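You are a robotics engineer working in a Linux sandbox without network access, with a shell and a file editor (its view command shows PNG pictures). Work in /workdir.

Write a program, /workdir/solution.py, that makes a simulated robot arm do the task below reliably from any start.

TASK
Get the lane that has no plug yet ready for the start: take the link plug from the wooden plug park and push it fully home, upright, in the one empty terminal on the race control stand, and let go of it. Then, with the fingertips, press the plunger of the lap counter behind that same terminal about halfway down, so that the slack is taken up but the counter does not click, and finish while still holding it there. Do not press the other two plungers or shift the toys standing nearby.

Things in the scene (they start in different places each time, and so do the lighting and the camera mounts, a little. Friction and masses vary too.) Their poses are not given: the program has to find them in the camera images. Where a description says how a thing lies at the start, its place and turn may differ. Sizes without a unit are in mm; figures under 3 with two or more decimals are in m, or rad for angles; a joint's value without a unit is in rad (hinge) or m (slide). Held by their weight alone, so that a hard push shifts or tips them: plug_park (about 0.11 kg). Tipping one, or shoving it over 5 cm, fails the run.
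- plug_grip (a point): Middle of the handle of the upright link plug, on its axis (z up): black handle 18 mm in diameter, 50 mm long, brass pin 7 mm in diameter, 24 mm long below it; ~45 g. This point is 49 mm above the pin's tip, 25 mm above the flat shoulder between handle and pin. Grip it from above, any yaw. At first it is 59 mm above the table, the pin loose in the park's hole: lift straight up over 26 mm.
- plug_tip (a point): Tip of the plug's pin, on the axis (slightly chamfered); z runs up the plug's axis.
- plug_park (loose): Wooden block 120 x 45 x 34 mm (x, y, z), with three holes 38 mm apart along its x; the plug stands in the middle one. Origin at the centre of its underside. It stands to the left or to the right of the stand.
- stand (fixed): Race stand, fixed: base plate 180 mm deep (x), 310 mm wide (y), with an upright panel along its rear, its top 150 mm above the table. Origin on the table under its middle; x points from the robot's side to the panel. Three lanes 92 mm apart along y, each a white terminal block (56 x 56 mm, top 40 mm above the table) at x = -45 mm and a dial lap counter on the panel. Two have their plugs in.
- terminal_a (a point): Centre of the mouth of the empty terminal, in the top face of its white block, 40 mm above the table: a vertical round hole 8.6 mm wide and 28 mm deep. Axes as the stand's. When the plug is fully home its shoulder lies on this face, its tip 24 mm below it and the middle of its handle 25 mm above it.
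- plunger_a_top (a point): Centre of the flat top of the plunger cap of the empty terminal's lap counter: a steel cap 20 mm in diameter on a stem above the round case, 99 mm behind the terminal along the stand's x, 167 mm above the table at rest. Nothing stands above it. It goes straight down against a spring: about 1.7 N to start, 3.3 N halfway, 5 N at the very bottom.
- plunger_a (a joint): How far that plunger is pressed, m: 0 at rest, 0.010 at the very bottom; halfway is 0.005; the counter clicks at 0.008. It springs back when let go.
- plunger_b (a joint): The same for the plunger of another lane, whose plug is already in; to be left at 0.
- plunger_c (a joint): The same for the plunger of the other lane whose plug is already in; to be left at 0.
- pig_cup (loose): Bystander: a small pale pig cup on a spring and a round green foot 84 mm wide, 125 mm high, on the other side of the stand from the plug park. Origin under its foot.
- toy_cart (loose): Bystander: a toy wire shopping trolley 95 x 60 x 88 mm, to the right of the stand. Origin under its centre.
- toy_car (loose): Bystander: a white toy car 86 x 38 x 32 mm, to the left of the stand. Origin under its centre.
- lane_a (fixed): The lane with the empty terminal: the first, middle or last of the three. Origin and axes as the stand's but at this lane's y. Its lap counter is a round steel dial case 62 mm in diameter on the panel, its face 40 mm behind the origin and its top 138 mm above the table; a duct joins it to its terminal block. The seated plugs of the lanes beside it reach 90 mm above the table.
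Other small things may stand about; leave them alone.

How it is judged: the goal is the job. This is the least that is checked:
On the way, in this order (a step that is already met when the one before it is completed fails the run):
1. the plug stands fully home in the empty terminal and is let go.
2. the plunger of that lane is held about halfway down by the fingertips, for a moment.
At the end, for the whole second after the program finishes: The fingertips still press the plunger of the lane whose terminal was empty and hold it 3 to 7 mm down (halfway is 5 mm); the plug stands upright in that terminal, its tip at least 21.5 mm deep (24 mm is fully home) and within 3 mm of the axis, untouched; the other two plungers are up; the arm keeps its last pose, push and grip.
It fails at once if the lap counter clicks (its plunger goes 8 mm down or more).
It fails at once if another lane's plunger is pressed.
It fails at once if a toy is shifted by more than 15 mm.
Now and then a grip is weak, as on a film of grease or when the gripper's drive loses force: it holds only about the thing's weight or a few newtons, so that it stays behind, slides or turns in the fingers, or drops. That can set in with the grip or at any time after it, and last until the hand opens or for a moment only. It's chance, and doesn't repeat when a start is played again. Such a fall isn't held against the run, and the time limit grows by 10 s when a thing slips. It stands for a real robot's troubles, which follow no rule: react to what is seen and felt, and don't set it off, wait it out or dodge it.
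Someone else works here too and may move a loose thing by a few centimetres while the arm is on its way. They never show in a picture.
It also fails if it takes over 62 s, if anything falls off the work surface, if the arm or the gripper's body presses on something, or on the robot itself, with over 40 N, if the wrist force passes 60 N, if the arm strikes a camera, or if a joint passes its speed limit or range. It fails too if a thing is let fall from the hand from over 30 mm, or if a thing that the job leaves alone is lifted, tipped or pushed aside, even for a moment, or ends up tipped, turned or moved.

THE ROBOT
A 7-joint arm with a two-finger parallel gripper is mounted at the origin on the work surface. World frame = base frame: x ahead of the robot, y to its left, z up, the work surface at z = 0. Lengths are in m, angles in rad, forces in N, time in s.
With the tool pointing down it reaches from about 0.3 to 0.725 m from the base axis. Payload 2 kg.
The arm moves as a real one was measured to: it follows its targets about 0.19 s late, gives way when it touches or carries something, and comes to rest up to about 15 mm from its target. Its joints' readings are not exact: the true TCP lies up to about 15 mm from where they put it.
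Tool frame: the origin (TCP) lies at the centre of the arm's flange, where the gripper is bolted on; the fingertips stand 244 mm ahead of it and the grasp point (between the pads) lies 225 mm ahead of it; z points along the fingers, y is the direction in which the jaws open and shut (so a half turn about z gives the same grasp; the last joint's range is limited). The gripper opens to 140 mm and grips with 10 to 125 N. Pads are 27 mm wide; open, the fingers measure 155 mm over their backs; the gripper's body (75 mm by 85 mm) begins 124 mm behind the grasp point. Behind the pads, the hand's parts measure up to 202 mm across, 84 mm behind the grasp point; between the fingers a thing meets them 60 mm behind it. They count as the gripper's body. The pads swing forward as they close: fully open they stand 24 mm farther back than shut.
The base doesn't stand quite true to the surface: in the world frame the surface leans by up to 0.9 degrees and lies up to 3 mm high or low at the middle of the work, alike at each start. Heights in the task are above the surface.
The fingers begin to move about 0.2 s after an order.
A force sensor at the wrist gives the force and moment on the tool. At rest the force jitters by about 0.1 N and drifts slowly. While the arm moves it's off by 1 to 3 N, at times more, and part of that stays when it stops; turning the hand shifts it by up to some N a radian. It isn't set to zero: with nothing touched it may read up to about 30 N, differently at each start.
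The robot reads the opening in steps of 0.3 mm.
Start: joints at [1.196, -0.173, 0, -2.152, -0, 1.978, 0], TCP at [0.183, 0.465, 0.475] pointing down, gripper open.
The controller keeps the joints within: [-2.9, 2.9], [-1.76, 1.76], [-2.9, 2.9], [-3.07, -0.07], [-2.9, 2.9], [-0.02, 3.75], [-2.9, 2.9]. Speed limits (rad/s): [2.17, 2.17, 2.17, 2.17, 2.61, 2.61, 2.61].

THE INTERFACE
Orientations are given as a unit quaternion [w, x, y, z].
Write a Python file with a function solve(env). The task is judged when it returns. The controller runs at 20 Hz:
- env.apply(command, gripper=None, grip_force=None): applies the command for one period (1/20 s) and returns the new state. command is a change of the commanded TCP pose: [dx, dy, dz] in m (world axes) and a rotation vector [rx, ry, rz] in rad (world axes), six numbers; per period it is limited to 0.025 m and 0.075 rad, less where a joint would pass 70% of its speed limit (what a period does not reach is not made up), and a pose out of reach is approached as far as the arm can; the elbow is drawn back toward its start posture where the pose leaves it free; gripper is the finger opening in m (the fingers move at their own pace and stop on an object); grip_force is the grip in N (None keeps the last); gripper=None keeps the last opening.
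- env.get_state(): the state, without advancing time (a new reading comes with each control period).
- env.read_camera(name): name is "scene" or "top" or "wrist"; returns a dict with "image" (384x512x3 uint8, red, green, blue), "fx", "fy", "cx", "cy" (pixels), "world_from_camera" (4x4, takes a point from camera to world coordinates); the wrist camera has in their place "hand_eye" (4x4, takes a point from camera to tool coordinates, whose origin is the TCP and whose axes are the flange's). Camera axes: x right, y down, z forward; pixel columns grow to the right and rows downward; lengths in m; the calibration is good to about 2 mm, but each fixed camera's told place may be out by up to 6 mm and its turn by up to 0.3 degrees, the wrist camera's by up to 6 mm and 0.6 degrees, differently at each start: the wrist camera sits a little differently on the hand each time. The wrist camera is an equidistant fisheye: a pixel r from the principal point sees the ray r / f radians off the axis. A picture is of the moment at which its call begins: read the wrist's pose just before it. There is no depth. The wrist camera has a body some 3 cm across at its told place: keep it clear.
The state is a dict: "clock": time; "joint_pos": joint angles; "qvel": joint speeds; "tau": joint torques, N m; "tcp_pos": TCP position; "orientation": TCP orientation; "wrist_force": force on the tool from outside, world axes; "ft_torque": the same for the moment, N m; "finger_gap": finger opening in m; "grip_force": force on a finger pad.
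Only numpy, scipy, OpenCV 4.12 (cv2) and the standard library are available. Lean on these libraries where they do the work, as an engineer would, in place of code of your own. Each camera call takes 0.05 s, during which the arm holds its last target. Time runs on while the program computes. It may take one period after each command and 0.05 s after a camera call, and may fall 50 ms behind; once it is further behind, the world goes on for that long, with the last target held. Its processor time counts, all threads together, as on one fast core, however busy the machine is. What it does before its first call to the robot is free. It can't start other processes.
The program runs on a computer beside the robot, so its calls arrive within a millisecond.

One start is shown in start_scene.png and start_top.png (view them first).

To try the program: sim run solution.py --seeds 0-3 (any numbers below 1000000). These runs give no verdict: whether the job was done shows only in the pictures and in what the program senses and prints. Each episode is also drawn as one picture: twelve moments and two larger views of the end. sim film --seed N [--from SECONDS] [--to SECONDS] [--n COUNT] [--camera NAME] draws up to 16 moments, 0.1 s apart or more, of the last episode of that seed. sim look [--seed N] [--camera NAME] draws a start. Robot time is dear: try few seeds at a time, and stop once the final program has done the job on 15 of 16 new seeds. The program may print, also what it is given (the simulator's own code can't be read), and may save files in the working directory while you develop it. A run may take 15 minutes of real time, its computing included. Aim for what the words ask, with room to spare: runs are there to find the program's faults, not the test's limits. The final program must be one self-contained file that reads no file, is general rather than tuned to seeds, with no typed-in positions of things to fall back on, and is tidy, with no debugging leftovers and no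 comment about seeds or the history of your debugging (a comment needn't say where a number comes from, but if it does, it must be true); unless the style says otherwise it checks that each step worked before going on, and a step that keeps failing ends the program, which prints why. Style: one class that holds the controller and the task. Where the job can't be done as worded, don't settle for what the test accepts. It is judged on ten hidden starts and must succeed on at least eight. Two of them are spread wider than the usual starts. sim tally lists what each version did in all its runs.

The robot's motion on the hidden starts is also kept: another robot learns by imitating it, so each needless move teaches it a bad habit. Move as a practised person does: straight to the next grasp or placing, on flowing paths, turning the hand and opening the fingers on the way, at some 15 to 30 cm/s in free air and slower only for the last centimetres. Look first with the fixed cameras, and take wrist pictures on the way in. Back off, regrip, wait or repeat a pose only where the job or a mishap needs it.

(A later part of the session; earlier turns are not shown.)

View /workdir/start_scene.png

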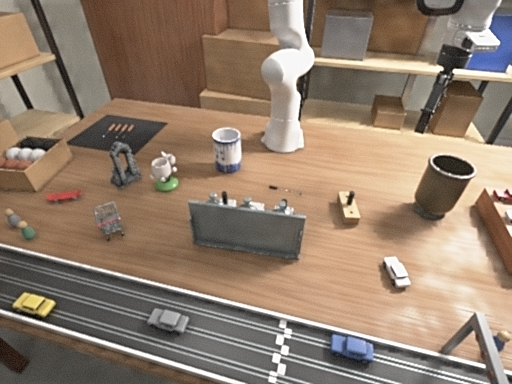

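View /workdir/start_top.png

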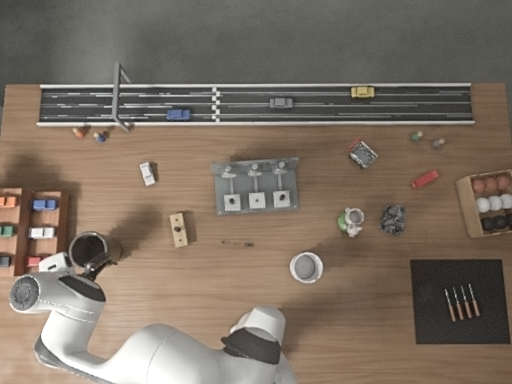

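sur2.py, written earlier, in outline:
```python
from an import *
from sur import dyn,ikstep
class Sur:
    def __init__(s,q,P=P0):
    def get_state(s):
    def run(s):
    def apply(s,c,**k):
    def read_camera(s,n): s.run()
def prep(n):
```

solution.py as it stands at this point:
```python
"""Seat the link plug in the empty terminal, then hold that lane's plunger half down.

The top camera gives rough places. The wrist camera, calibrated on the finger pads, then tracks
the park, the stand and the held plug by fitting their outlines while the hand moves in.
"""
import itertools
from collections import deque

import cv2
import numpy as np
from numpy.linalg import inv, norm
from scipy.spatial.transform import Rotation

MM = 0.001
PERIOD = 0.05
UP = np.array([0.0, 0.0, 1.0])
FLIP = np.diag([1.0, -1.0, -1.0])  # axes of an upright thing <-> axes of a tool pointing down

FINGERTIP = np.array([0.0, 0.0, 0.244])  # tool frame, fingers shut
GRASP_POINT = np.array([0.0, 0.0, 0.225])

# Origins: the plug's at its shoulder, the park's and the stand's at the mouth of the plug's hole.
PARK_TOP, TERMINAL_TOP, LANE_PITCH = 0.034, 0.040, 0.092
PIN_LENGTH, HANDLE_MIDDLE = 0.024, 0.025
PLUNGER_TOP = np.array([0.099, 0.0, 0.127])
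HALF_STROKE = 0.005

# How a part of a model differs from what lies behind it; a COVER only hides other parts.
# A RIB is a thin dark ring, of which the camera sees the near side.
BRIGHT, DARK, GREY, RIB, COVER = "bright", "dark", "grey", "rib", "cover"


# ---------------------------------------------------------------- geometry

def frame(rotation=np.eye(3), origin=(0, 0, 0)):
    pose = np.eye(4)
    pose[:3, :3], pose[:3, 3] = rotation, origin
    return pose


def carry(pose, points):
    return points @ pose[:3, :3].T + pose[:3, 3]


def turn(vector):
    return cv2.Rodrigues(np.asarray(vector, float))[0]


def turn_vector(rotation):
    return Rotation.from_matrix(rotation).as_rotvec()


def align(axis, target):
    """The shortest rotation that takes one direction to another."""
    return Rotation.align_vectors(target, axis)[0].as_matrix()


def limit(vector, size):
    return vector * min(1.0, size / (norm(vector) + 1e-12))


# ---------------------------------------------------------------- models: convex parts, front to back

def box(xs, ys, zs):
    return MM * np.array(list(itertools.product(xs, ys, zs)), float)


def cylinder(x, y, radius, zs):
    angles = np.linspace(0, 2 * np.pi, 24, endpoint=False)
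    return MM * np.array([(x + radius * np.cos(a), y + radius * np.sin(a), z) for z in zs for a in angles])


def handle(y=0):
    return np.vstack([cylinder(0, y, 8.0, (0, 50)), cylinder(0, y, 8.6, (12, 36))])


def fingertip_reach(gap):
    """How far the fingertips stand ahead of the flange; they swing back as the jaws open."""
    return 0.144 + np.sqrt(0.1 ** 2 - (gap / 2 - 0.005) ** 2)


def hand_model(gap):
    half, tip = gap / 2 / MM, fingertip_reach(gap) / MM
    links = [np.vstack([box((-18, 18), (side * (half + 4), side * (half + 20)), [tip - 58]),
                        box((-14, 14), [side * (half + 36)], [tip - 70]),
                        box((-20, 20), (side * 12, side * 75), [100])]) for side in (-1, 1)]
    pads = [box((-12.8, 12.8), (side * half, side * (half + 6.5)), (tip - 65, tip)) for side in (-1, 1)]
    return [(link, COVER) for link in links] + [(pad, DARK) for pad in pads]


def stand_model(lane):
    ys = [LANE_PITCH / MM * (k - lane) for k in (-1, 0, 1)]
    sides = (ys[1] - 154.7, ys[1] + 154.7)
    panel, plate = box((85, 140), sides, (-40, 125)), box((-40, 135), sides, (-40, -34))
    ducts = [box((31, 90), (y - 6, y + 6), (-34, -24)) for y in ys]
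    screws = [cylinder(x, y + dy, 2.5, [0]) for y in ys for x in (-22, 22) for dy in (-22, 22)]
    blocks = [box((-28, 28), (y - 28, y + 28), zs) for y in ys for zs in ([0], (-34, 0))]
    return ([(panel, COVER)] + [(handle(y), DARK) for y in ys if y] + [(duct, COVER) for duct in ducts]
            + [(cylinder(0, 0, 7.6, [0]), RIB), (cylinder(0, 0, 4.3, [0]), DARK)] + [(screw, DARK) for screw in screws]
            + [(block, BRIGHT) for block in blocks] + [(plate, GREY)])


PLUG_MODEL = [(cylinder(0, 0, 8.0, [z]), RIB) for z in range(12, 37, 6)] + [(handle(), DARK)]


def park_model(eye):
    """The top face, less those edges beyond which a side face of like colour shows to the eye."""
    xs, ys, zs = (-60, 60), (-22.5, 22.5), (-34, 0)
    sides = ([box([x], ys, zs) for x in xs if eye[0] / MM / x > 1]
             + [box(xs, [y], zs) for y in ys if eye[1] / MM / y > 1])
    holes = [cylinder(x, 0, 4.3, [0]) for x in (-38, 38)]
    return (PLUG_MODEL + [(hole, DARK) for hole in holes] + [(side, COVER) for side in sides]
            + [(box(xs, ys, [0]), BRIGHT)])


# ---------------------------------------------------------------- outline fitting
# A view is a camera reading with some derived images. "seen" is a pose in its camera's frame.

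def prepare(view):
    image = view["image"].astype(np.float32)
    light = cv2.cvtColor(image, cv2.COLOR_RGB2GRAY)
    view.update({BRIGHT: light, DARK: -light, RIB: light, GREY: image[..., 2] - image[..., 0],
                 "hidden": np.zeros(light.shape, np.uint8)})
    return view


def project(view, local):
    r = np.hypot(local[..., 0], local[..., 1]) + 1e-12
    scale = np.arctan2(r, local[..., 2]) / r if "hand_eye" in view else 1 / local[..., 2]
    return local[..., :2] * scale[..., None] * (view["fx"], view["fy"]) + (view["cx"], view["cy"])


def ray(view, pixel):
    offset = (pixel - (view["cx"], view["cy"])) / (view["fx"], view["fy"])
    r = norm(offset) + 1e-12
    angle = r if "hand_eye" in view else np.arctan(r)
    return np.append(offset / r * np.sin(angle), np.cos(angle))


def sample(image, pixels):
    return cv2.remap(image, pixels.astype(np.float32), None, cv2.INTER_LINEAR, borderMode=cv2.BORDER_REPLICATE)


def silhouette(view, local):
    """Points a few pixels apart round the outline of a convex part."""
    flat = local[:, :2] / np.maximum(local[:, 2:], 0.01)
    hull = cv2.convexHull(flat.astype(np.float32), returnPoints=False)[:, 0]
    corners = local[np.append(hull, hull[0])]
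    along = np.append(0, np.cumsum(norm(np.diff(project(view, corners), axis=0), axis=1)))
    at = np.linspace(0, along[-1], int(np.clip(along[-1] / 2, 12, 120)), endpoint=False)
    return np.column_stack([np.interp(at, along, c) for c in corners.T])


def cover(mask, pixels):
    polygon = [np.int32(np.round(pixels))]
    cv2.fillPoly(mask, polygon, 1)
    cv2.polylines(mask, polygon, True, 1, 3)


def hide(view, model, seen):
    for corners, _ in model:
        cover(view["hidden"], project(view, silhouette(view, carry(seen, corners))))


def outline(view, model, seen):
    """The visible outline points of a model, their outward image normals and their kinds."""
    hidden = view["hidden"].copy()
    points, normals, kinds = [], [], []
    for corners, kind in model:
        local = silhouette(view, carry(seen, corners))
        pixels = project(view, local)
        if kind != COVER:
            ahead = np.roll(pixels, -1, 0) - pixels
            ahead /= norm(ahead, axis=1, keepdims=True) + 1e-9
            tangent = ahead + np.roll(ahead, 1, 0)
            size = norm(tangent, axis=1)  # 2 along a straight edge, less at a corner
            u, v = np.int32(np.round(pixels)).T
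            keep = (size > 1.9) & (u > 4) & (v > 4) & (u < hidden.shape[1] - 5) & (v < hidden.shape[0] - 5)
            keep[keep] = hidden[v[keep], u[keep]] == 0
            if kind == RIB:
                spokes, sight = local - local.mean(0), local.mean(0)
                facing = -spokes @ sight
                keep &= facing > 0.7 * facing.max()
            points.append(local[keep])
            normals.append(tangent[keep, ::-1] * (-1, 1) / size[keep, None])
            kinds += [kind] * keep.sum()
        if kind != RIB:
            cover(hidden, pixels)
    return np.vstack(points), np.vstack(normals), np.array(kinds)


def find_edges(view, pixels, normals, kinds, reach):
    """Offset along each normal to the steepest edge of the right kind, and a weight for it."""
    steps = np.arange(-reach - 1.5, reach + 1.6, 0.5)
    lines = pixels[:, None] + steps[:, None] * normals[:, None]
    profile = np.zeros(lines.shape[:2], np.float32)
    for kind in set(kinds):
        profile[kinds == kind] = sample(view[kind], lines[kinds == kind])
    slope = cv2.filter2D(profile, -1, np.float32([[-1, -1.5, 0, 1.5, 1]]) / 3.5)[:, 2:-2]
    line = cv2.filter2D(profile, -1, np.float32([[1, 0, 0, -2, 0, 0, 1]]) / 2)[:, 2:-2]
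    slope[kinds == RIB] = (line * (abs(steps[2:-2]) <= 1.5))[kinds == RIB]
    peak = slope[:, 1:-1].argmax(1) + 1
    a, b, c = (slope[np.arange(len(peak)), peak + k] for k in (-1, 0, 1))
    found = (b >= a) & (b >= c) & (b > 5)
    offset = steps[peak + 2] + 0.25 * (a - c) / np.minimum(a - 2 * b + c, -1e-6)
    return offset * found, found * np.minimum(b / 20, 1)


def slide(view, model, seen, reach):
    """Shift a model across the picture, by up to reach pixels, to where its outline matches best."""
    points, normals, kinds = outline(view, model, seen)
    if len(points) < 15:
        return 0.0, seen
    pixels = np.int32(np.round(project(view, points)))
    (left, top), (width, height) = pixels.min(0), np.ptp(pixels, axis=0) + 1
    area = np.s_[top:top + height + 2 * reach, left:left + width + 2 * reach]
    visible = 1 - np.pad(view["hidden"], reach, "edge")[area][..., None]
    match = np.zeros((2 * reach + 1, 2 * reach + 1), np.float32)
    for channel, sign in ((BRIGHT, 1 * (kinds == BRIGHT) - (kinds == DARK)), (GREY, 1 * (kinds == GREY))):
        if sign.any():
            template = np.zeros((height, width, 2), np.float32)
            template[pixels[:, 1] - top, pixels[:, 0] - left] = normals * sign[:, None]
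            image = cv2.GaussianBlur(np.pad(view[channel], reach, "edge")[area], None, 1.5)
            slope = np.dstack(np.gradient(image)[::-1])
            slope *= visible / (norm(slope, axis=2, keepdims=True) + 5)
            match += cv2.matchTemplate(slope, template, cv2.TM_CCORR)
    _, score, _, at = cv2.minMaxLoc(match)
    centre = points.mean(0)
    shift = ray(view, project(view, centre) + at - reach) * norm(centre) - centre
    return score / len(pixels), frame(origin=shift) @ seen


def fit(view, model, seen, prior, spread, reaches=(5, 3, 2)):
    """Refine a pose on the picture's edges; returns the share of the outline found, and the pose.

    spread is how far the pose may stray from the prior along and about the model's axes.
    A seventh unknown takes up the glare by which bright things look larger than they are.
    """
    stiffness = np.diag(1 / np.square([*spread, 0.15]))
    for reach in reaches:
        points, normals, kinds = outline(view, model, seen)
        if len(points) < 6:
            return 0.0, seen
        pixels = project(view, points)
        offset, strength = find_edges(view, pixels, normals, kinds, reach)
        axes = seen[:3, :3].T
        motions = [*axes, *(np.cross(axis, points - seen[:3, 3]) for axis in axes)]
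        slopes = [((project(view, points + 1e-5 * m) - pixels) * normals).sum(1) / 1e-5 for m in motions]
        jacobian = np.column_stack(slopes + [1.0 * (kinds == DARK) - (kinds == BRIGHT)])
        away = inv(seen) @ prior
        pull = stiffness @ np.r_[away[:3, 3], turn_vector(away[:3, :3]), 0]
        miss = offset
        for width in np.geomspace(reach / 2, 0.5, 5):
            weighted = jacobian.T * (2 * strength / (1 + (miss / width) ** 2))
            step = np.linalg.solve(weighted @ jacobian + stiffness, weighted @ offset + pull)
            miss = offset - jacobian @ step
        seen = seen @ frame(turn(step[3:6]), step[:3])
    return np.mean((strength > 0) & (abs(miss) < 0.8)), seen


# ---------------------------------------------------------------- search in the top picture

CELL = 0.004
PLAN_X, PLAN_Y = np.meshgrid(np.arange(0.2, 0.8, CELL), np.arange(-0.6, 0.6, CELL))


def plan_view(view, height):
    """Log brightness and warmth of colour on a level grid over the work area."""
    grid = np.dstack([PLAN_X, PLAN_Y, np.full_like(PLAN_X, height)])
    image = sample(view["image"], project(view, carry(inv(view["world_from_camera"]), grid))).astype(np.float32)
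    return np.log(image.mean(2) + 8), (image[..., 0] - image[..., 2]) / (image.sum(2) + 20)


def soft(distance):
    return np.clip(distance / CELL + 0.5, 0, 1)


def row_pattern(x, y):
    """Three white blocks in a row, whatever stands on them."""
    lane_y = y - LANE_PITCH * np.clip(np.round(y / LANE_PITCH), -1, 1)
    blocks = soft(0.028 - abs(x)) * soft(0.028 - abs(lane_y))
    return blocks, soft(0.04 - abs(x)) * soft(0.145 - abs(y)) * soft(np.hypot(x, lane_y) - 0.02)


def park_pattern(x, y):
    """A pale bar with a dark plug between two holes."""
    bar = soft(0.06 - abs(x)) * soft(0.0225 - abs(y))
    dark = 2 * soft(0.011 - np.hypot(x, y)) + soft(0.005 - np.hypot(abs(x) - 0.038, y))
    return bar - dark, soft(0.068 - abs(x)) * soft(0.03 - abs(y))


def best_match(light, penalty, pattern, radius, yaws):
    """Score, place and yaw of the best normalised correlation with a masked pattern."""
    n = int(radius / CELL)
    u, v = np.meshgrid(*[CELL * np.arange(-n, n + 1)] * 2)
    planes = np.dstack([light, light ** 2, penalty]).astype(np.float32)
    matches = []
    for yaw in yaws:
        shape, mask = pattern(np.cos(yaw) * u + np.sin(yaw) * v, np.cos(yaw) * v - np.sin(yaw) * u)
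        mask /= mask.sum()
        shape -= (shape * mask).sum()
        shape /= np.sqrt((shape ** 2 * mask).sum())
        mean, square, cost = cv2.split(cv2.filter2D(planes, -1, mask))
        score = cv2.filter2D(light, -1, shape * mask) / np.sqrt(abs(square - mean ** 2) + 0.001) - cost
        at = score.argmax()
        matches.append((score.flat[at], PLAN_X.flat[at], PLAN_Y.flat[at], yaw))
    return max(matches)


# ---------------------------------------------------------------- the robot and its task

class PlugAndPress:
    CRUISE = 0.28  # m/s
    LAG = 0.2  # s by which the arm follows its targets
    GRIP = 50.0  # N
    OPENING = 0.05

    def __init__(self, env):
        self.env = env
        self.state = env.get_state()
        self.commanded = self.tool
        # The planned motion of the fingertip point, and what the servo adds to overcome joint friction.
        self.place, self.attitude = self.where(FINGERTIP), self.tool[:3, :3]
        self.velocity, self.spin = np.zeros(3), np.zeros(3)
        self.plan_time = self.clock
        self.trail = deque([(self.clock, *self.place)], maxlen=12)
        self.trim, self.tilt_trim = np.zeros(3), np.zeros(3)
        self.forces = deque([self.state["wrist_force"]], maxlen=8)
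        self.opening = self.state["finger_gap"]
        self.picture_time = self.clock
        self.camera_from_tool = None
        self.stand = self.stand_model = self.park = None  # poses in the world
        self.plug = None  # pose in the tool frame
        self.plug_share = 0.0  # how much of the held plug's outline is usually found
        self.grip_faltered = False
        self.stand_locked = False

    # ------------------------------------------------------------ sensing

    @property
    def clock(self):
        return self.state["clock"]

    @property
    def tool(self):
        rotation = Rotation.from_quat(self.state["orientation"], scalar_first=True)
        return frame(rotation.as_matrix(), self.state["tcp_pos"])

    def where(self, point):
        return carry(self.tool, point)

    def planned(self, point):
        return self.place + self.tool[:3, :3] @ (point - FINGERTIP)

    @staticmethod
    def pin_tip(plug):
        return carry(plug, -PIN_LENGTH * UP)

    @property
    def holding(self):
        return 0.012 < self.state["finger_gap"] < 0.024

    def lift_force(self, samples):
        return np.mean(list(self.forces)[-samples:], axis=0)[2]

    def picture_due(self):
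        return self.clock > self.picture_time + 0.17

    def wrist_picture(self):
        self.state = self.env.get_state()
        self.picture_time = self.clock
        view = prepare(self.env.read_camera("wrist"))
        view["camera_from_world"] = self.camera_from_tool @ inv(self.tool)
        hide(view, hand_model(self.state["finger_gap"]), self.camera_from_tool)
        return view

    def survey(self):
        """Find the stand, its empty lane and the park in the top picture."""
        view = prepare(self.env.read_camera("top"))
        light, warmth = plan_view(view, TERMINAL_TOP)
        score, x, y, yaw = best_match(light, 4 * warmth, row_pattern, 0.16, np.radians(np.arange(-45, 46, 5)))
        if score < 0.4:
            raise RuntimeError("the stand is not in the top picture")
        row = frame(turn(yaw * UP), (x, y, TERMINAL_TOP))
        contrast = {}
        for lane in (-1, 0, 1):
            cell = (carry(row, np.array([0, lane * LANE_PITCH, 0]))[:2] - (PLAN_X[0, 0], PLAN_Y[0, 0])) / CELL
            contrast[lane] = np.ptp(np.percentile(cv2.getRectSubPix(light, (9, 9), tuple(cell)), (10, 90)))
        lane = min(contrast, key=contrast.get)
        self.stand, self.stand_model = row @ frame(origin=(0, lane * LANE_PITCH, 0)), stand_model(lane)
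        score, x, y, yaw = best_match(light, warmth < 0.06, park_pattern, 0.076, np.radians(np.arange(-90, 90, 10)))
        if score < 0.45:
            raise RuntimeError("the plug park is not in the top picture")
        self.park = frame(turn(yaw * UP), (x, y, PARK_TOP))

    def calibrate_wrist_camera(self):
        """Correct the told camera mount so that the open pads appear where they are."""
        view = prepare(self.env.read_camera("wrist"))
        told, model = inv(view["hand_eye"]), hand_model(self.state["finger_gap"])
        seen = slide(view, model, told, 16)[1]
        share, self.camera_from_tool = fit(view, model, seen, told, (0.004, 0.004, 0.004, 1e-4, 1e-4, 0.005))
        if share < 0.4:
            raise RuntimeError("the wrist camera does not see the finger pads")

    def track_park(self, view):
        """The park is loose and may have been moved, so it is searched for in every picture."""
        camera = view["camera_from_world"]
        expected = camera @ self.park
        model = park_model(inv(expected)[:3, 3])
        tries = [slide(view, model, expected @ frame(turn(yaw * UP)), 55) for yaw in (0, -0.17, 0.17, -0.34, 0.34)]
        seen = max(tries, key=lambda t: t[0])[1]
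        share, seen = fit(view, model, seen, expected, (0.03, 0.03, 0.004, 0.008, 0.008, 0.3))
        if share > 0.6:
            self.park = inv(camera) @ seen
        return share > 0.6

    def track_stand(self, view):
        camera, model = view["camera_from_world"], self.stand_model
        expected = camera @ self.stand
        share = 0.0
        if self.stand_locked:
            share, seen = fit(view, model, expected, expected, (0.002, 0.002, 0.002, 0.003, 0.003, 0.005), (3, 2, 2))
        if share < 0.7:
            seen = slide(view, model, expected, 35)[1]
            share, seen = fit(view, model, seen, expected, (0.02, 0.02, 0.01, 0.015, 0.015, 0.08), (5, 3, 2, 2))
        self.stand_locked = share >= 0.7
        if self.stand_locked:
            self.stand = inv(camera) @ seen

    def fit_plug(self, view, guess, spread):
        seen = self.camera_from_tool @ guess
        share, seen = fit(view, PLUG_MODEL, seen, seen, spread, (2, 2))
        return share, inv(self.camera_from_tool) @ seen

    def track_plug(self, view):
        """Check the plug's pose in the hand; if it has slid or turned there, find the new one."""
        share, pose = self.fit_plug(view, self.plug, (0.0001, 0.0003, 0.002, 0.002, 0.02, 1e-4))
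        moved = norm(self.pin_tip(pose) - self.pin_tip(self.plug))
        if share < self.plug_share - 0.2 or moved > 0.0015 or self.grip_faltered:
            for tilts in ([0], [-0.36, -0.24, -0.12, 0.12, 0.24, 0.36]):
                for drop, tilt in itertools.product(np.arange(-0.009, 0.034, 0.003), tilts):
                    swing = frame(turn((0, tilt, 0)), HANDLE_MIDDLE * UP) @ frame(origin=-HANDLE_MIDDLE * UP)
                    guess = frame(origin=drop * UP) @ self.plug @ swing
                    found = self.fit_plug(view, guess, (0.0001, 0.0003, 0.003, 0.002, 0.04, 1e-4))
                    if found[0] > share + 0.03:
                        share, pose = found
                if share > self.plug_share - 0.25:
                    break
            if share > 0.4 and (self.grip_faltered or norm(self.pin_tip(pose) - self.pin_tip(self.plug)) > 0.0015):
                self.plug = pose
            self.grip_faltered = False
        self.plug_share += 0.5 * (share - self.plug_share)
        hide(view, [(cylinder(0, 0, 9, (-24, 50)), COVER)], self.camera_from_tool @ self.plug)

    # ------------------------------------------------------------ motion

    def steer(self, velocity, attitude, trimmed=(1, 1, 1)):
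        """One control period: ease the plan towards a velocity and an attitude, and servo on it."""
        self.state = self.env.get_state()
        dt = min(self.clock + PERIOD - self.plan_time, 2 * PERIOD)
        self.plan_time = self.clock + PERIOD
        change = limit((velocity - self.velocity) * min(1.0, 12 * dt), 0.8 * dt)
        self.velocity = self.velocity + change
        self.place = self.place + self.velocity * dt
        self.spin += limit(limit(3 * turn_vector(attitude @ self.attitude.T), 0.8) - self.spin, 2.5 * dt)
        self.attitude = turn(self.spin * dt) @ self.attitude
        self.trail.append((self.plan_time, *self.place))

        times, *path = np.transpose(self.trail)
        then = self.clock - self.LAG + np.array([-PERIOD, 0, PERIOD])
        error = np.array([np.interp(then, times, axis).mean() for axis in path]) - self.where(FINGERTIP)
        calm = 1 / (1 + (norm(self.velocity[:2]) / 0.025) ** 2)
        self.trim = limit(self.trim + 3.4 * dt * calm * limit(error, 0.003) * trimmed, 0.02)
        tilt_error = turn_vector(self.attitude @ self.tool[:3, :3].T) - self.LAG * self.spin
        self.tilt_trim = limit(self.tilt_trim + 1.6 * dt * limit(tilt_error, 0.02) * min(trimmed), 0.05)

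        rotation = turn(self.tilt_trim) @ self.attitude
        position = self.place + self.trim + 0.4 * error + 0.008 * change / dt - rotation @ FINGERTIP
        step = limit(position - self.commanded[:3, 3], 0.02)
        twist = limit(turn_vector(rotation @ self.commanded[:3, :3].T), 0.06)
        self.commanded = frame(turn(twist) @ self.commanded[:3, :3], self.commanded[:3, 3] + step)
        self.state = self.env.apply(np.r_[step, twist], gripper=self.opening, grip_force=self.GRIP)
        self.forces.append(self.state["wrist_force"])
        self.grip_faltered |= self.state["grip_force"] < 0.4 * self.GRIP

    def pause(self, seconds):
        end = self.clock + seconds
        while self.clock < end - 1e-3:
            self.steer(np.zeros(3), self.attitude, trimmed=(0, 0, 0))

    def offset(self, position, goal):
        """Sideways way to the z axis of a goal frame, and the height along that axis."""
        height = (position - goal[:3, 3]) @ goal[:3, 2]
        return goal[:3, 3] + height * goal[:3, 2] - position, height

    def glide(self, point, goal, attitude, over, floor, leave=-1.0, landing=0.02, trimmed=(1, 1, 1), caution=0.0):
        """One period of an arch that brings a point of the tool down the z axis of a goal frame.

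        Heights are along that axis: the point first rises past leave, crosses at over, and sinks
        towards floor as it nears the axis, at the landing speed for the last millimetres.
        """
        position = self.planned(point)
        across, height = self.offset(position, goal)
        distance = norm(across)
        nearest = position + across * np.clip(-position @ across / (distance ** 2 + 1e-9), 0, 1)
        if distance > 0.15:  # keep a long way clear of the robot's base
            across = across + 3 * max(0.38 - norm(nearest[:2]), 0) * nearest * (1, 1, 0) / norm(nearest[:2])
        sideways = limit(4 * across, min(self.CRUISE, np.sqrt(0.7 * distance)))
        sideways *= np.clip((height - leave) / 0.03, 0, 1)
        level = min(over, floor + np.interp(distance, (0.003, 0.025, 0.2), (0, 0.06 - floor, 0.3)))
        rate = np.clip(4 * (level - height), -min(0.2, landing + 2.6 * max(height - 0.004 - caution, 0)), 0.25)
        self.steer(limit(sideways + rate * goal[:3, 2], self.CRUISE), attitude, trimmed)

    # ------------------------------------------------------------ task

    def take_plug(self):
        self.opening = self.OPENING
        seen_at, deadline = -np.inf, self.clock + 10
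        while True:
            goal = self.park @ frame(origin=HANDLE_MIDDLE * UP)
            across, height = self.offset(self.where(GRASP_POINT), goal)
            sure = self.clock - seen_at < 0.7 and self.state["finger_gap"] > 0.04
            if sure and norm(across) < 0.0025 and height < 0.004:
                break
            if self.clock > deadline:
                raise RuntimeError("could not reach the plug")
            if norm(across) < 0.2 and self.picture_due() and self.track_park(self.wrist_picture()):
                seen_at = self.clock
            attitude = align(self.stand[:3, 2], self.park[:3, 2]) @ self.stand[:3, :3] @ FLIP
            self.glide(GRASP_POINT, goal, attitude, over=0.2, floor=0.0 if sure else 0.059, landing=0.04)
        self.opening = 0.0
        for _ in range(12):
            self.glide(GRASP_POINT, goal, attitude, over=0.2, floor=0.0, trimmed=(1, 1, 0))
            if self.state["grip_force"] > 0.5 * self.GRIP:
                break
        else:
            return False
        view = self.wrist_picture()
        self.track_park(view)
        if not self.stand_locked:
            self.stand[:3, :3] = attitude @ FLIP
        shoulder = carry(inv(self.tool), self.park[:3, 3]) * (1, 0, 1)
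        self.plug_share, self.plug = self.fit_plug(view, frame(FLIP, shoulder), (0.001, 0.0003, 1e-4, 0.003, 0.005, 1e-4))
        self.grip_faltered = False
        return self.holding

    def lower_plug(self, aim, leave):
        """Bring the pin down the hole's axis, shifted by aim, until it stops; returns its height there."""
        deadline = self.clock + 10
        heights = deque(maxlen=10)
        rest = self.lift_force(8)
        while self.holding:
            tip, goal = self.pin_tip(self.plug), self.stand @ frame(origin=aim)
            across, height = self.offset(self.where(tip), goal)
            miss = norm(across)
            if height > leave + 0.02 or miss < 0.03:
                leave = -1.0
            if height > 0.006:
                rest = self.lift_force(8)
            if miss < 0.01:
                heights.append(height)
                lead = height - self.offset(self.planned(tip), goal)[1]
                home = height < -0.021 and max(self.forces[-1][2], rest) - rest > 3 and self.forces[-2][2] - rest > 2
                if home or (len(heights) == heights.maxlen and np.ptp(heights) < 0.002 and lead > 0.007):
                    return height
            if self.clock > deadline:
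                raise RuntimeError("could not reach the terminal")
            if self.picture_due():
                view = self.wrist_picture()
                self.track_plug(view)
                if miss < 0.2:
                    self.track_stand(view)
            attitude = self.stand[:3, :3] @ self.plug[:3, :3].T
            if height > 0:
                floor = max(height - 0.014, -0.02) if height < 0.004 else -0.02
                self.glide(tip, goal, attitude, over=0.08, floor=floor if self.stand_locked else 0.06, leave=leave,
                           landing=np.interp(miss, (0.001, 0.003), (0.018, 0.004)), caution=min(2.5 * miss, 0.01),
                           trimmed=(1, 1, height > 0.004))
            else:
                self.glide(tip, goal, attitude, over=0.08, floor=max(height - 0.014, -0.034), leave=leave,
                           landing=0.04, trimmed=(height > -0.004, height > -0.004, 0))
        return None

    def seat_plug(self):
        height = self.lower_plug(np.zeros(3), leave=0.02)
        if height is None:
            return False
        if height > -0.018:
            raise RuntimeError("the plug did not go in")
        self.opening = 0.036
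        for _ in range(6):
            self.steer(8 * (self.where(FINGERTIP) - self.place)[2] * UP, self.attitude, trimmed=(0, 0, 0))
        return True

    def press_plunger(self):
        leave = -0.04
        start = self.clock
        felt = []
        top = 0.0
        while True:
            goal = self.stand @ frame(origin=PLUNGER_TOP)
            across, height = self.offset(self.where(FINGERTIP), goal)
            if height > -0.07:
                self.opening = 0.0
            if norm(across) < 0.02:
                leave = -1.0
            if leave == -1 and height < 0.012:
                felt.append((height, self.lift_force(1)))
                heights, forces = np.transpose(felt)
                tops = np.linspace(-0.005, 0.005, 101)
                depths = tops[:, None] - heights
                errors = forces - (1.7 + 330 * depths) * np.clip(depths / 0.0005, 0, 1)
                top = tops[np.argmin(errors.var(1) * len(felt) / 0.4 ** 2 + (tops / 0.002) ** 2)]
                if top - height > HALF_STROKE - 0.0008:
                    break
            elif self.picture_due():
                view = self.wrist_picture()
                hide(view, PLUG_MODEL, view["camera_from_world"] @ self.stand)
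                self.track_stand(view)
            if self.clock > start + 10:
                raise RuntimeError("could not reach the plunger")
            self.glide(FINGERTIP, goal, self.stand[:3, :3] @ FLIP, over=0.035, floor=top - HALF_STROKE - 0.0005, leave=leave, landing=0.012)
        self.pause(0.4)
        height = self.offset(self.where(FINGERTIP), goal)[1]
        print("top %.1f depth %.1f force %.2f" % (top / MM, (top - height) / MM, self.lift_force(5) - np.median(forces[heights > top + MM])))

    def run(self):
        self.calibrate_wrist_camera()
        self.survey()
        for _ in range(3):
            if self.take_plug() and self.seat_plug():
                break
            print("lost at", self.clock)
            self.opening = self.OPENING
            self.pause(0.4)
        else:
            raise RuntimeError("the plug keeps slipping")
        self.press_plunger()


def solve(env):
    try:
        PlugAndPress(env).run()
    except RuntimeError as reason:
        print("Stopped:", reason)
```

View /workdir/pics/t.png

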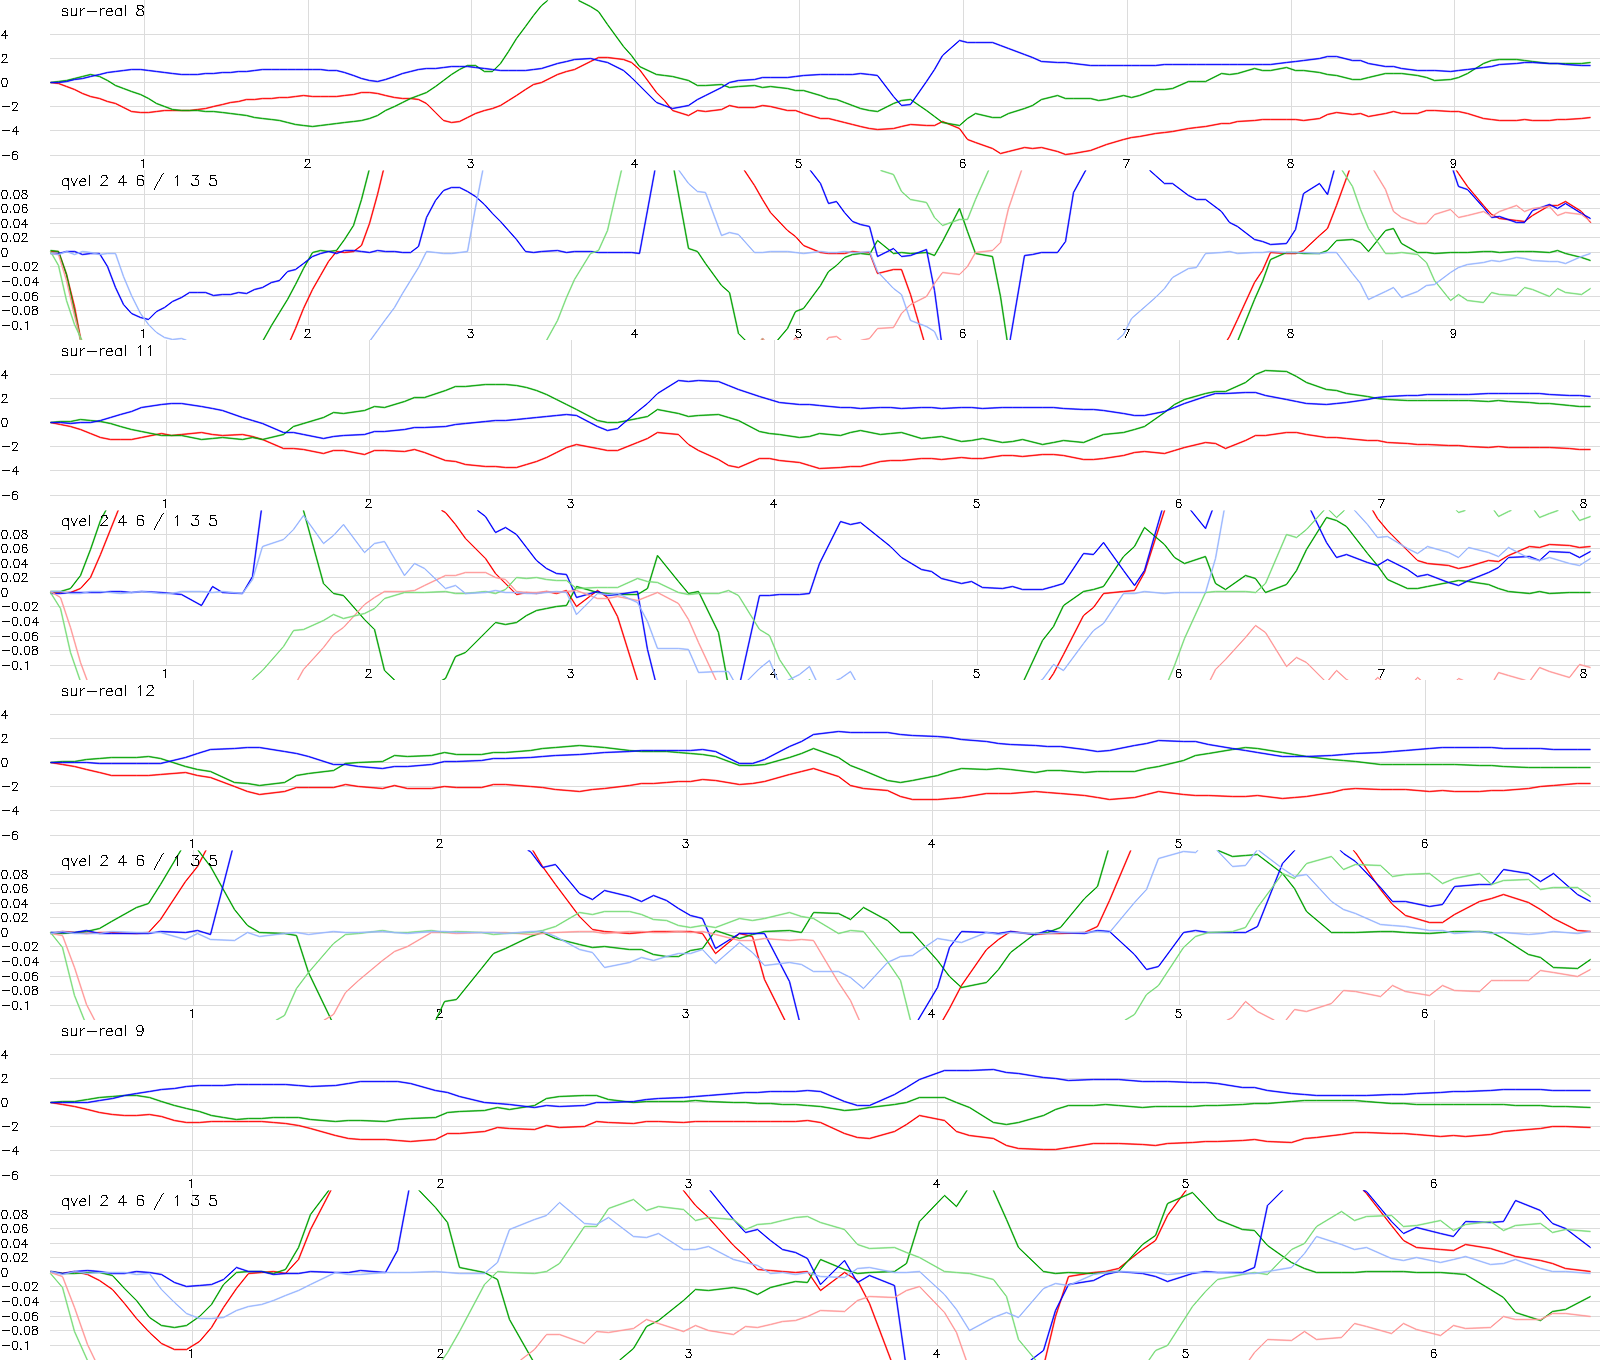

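```bash
cd /workdir; python3 - <<'E'
s=open('solution.py').read()
s=s.replace('''# ---------------------------------------------------------------- models''','''def arm_jacobian(joints):
    """Flange velocity and spin per joint speed."""
    pose, axes, pivots = np.eye(4), [], []
    for (length, depth, twist), angle in zip(ARM_LINKS, joints):
        pose = pose @ frame(turn((twist * np.pi / 2, 0, 0)), (length, 0, 0)) @ frame(turn(angle * UP), depth * UP)
        axes.append(pose[:3, 2])
        pivots.append(pose[:3, 3])
    flange = carry(pose, FLANGE_DEPTH * UP)
    return np.hstack([np.cross(axes, flange - pivots), axes]).T


# ---------------------------------------------------------------- models''',1)
s=s.replace('''FINGERTIP = np''','''# The arm's links (length, depth, quarter turns of twist), and its springs and friction.
ARM_LINKS = [(0, 0.333, 0), (0, 0, -1), (0, 0.316, 1), (0.0825, 0, 1), (-0.0825, 0.384, -1), (0, 0, 1), (0.088, 0, 1)]
FLANGE_DEPTH = 0.107
JOINT_SPRINGS = np.diag([30, 24, 30, 22.5, 34, 26, 10])
FLANGE_SPRINGS = np.diag([430, 430, 430, 13, 13, 13])
JOINT_FRICTION = np.array([0.55, 1.05, 0.7, 0.9, 0.9, 0.8, 0.38])

FINGERTIP = np''',1)
a=s.index("        times, *path");b=s.index("        step = limit(position")
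s=s[:a]+'''        G = self.G
        times, *path = np.transpose(self.trail)
        then = self.clock - G['lag'] + np.array([-PERIOD, 0, PERIOD])
        error = np.array([np.interp(then, times, axis).mean() for axis in path]) - self.where(FINGERTIP)
        tilt_error = turn_vector(self.attitude @ self.tool[:3, :3].T) - G['lag'] * self.spin
        calm = 1 / (1 + (norm(self.velocity[:2]) / G['calm']) ** 2)
        self.trim = limit(self.trim + G['ki'] * dt * calm * limit(error, G['cap']) * trimmed, 0.02)
        self.tilt_trim = limit(self.tilt_trim + G['kr'] * dt * limit(tilt_error, 0.02) * min(trimmed), 0.05)

        jacobian = arm_jacobian(self.state["joint_pos"])
        spin = self.spin + G['lr'] * tilt_error
        wanted = np.r_[self.velocity + G['le'] * limit(error, G['cap']) * trimmed - np.cross(spin, self.attitude @ FINGERTIP), spin]
        self.slipping = np.clip(self.slipping + np.linalg.pinv(jacobian) @ wanted * dt / G['delta'], -1, 1)
        springs = JOINT_SPRINGS + jacobian.T @ FLANGE_SPRINGS @ jacobian
        push = jacobian @ np.linalg.solve(springs, JOINT_FRICTION * self.slipping * [G['c13'], G['c2'], G['c13'], G['c4'], G['c5'], G['c6'], 0])

        rotation = turn(self.tilt_trim + push[3:]) @ self.attitude
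        position = (self.place + self.trim + push[:3] + G['kp'] * error + G['ka'] * change / dt + G['kd'] * (error - self.error) / dt
                    - turn(G['lev'] * self.tilt_trim) @ self.attitude @ FINGERTIP)
        self.error = error
'''+s[b:]
s=s.replace("        self.forces = deque","        self.slipping, self.error = np.zeros(7), np.zeros(3)\n        self.forces = deque")
s=s.replace("    OPENING = 0.05\n","    OPENING = 0.05\n    G = dict(lag=.2, calm=.025, ki=3.4, cap=.003, kr=1.6, lr=0., le=0., delta=.002, c13=0., c2=0., c4=0., c5=0., c6=0., kp=.4, ka=.008, kd=0., lev=1.)\n")
open('solution.py','w').write(s)
E
cat > tune.py <<'E'
from sur2 import *
cv2.setNumThreads(0)
class Fake(S.PlugAndPress):
    def wrist_picture(s): s.state=s.env.get_state();s.picture_time=s.clock;s.env.run()
    def track_plug(s,v):pass
    def track_stand(s,v):
        d=s.where(s.pin_tip(s.plug))-s.true[:3,3]
        if not s.stand_locked and np.linalg.norm(d[:2])>s.lockd:return
        s.stand_locked=True;s.stand=s.true.copy();s.stand[:3,3]+=s.drift*d[2]+s.rng.normal(0,(.00012,.00008,.0003))
        s.stand[:3,:3]=S.turn(s.rng.normal(0,.001,3))@s.true[:3,:3]
    def steer(s,*a,**k):
        super().steer(*a,**k);r=S.carry(inv(s.true),s.where(s.pin_tip(s.plug)));s.rec.append([s.clock,*r,np.linalg.norm(S.turn_vector(s.true[:3,:3].T@s.tool[:3,:3]@S.FLIP)[:2]),*s.commanded[:3,3]])
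        if r[2]<-.005 and np.linalg.norm(r[:2])<.03: raise RuntimeError
def trial(G,seed,show=False):
    rng=np.random.default_rng(seed);P=dict(P0);P['f']=np.array(P['f'])*rng.uniform(.75,1.25,7)
    yaw=rng.uniform(-.3,.3);tilt=S.turn(rng.normal(0,.02,3));R=tilt@S.turn(yaw*S.UP);park=np.array([rng.uniform(.33,.53),rng.choice([-1,1])*rng.uniform(.27,.44),.034])
    q=np.array([np.arctan2(park[1],park[0]),0,0,-2.2,0,2.2,0])
    for _ in range(5): q=ikstep(q,park-R@S.FLIP@[0,0,.25],R@S.FLIP,q*0,.5)
    env=Sur(q,P);env.load=.44;r=Fake(env);r.G=G;r.rng=rng;r.rec=[];r.plug=S.frame(S.FLIP,(0,0,.25));r.lockd=rng.uniform(.03,.2)
    r.true=S.frame(S.turn(rng.normal(0,.01,3))@R,(rng.uniform(.42,.61),rng.uniform(-.2,.18),.04));r.stand=S.frame(R,r.true[:3,3]+rng.normal(0,(.01,.01,.002)));r.drift=np.r_[rng.normal(0,.03,2),0]
    try:r.lower_plug(np.zeros(3),.02)
    except RuntimeError:pass
    A=np.array(r.rec);d=np.hypot(A[:,1],A[:,2]);m=(A[:,3]<.002)&(A[:,3]>-.003)&(d<.03)
    if show: return plot(A[-60:,0],A[-60:,1:4]*1e3,str(seed),(-5,20),W=600,H=250)
    if not m.any():return 5,9,5,5
    return np.sqrt(np.mean(d[m]**2))*1e3,A[-1,0]-A[np.argmax(d<.05),0],np.degrees(A[m,4].mean()),np.abs(np.diff(A[-20:,5:]*1e3,2,axis=0)).mean()
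def ev(a):
    G,seeds=a;r=np.array([trial(G,s) for s in seeds]);return np.sqrt(np.mean(r[:,0]**2)),r[:,0].max(),*r[:,1:].mean(0)
if __name__=='__main__':
    from multiprocessing import Pool
    pool=Pool(4);G0=S.PlugAndPress.G;np.set_printoptions(precision=3)
    C=[{},dict(lev=0),dict(kr=.5),dict(c2=.8,c4=.8,c6=.8),dict(c2=.8,c4=.8,c6=.8,kr=.5),dict(c2=.8,c4=.8,c6=.8,le=2,kr=.5,ki=2.5),dict(c2=.8,c4=.8,c6=.8,le=2,kr=.0,ki=2.5),dict(c2=.8,c4=.8,c6=.8,c5=.6,le=2,lr=1,kr=.0,ki=2.5)]
    for c,r in zip(C,pool.map(ev,[({**G0,**c},range(24)) for c in C])):print(c,np.array(r),flush=True)
    mu={**G0,**dict(c2=.8,c4=.8,c6=.8,c5=.3,le=2,lr=.5,kr=.5,ki=2.8,kd=.02,lev=.6,c13=.1)};keys=list(mu);mu=np.array([mu[k] for k in keys])
    sd=dict(lag=.015,calm=.012,ki=.7,cap=.001,kr=.4,lr=.5,le=1.2,delta=.001,c13=.15,c2=.2,c4=.2,c5=.25,c6=.2,kp=.12,ka=.004,kd=.015,lev=.4);sd=np.array([sd[k] for k in keys]);rng=np.random.default_rng(0)
    for it in range(12):
        X=abs(mu+sd*rng.normal(size=(48,len(mu))));r=np.array(pool.map(ev,[(dict(zip(keys,x)),range(100+it*16,116+it*16)) for x in X]));o=np.argsort(r[:,0]+.15*r[:,2]+.1*r[:,3]+.2*r[:,4])[:10];mu=X[o].mean(0);sd=.6*sd+.4*X[o].std(0);print(mu,r[o].mean(0),flush=True)
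    G=dict(zip(keys,mu.round(4).tolist()));print(G,ev((G,range(24))))
E
time OMP_NUM_THREADS=1 python3 tune.py
```

```text
{} [0.93  1.985 2.2   0.249 0.517]
{'lev': 0} [1.258 3.947 2.34  0.253 0.474]
{'kr': 0.5} [1.049 2.487 2.175 0.743 0.522]
{'c2': 0.8, 'c4': 0.8, 'c6': 0.8} [0.75  1.542 2.056 0.218 0.512]
{'c2': 0.8, 'c4': 0.8, 'c6': 0.8, 'kr': 0.5} [0.825 1.926 2.008 0.565 0.516]
{'c2': 0.8, 'c4': 0.8, 'c6': 0.8, 'le': 2, 'kr': 0.5, 'ki': 2.5} [0.717 1.37  2.056 0.552 0.512]
{'c2': 0.8, 'c4': 0.8, 'c6': 0.8, 'le': 2, 'kr': 0.0, 'ki': 2.5} [0.732 1.339 2.044 0.885 0.513]
{'c2': 0.8, 'c4': 0.8, 'c6': 0.8, 'c5': 0.6, 'le': 2, 'lr': 1, 'kr': 0.0, 'ki': 2.5} [0.656 1.126 1.969 0.511 0.536]
[0.2   0.019 2.819 0.003 0.65  0.422 3.011 0.002 0.183 0.814 0.889 0.231 0.782 0.38  0.007 0.021 1.006] [0.666 1.277 2.092 0.397 0.531]
[0.196 0.019 3.131 0.003 0.692 0.546 3.596 0.002 0.157 0.954 0.932 0.276 0.865 0.371 0.007 0.03  0.855] [0.635 1.169 2.093 0.345 0.506]
[0.198 0.016 2.879 0.003 1.026 0.876 3.689 0.002 0.181 1.004 0.896 0.326 0.943 0.357 0.005 0.029 1.01 ] [0.73  1.279 2.098 0.284 0.471]
[0.197 0.012 2.971 0.002 1.097 0.745 4.088 0.002 0.094 0.978 0.867 0.321 0.95  0.366 0.004 0.035 1.08 ] [0.521 0.83  2.111 0.19  0.448]
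[0.2   0.009 2.786 0.002 0.977 0.947 4.507 0.002 0.175 0.895 0.811 0.472 0.896 0.381 0.004 0.032 0.933] [0.656 1.186 2.124 0.169 0.46 ]
[0.195 0.011 2.55  0.003 0.951 1.003 4.495 0.002 0.144 1.028 0.758 0.456 0.958 0.408 0.005 0.032 0.957] [0.625 1.125 2.041 0.23  0.448]
[0.196 0.013 2.774 0.003 1.123 0.925 4.839 0.002 0.166 0.996 0.768 0.474 0.956 0.409 0.005 0.034 0.897] [0.668 1.46  2.016 0.227 0.481]
[0.197 0.013 2.572 0.003 1.129 1.079 5.335 0.002 0.163 1.02  0.791 0.527 0.956 0.402 0.005 0.036 0.906] [0.611 1.103 2.093 0.192 0.492]
[0.193 0.013 2.551 0.003 1.22  0.995 5.357 0.003 0.201 0.986 0.835 0.497 0.947 0.374 0.004 0.039 0.936] [0.563 0.912 2.004 0.152 0.449]
[0.195 0.013 2.531 0.003 1.154 0.99  5.73  0.002 0.213 0.989 0.792 0.449 0.949 0.33  0.005 0.039 0.886] [0.554 1.267 2.011 0.193 0.461]
[0.195 0.015 2.729 0.003 1.131 1.136 5.924 0.002 0.17  0.917 0.778 0.596 0.941 0.356 0.004 0.04  0.943] [0.598 1.062 2.039 0.205 0.454]
[0.195 0.013 2.729 0.003 0.999 1.503 6.067 0.003 0.236 0.909 0.812 0.557 0.968 0.342 0.004 0.041 0.947] [0.557 0.863 2.052 0.143 0.445]
{'lag': 0.1945, 'calm': 0.0127, 'ki': 2.7291, 'cap': 0.0026, 'kr': 0.9986, 'lr': 1.5028, 'le': 6.0672, 'delta': 0.0029, 'c13': 0.2361, 'c2': 0.909, 'c4': 0.8117, 'c5': 0.5569, 'c6': 0.9675, 'kp': 0.3418, 'ka': 0.0041, 'kd': 0.0414, 'lev': 0.9473} (np.float64(0.5310675433140676), np.float64(1.1464172967201196), np.float64(1.937499999999994), np.float64(0.20257957731489837), np.float64(0.45318557815848615))

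real	5m24.980s
user	21m3.561s
sys	0m0.181s
```

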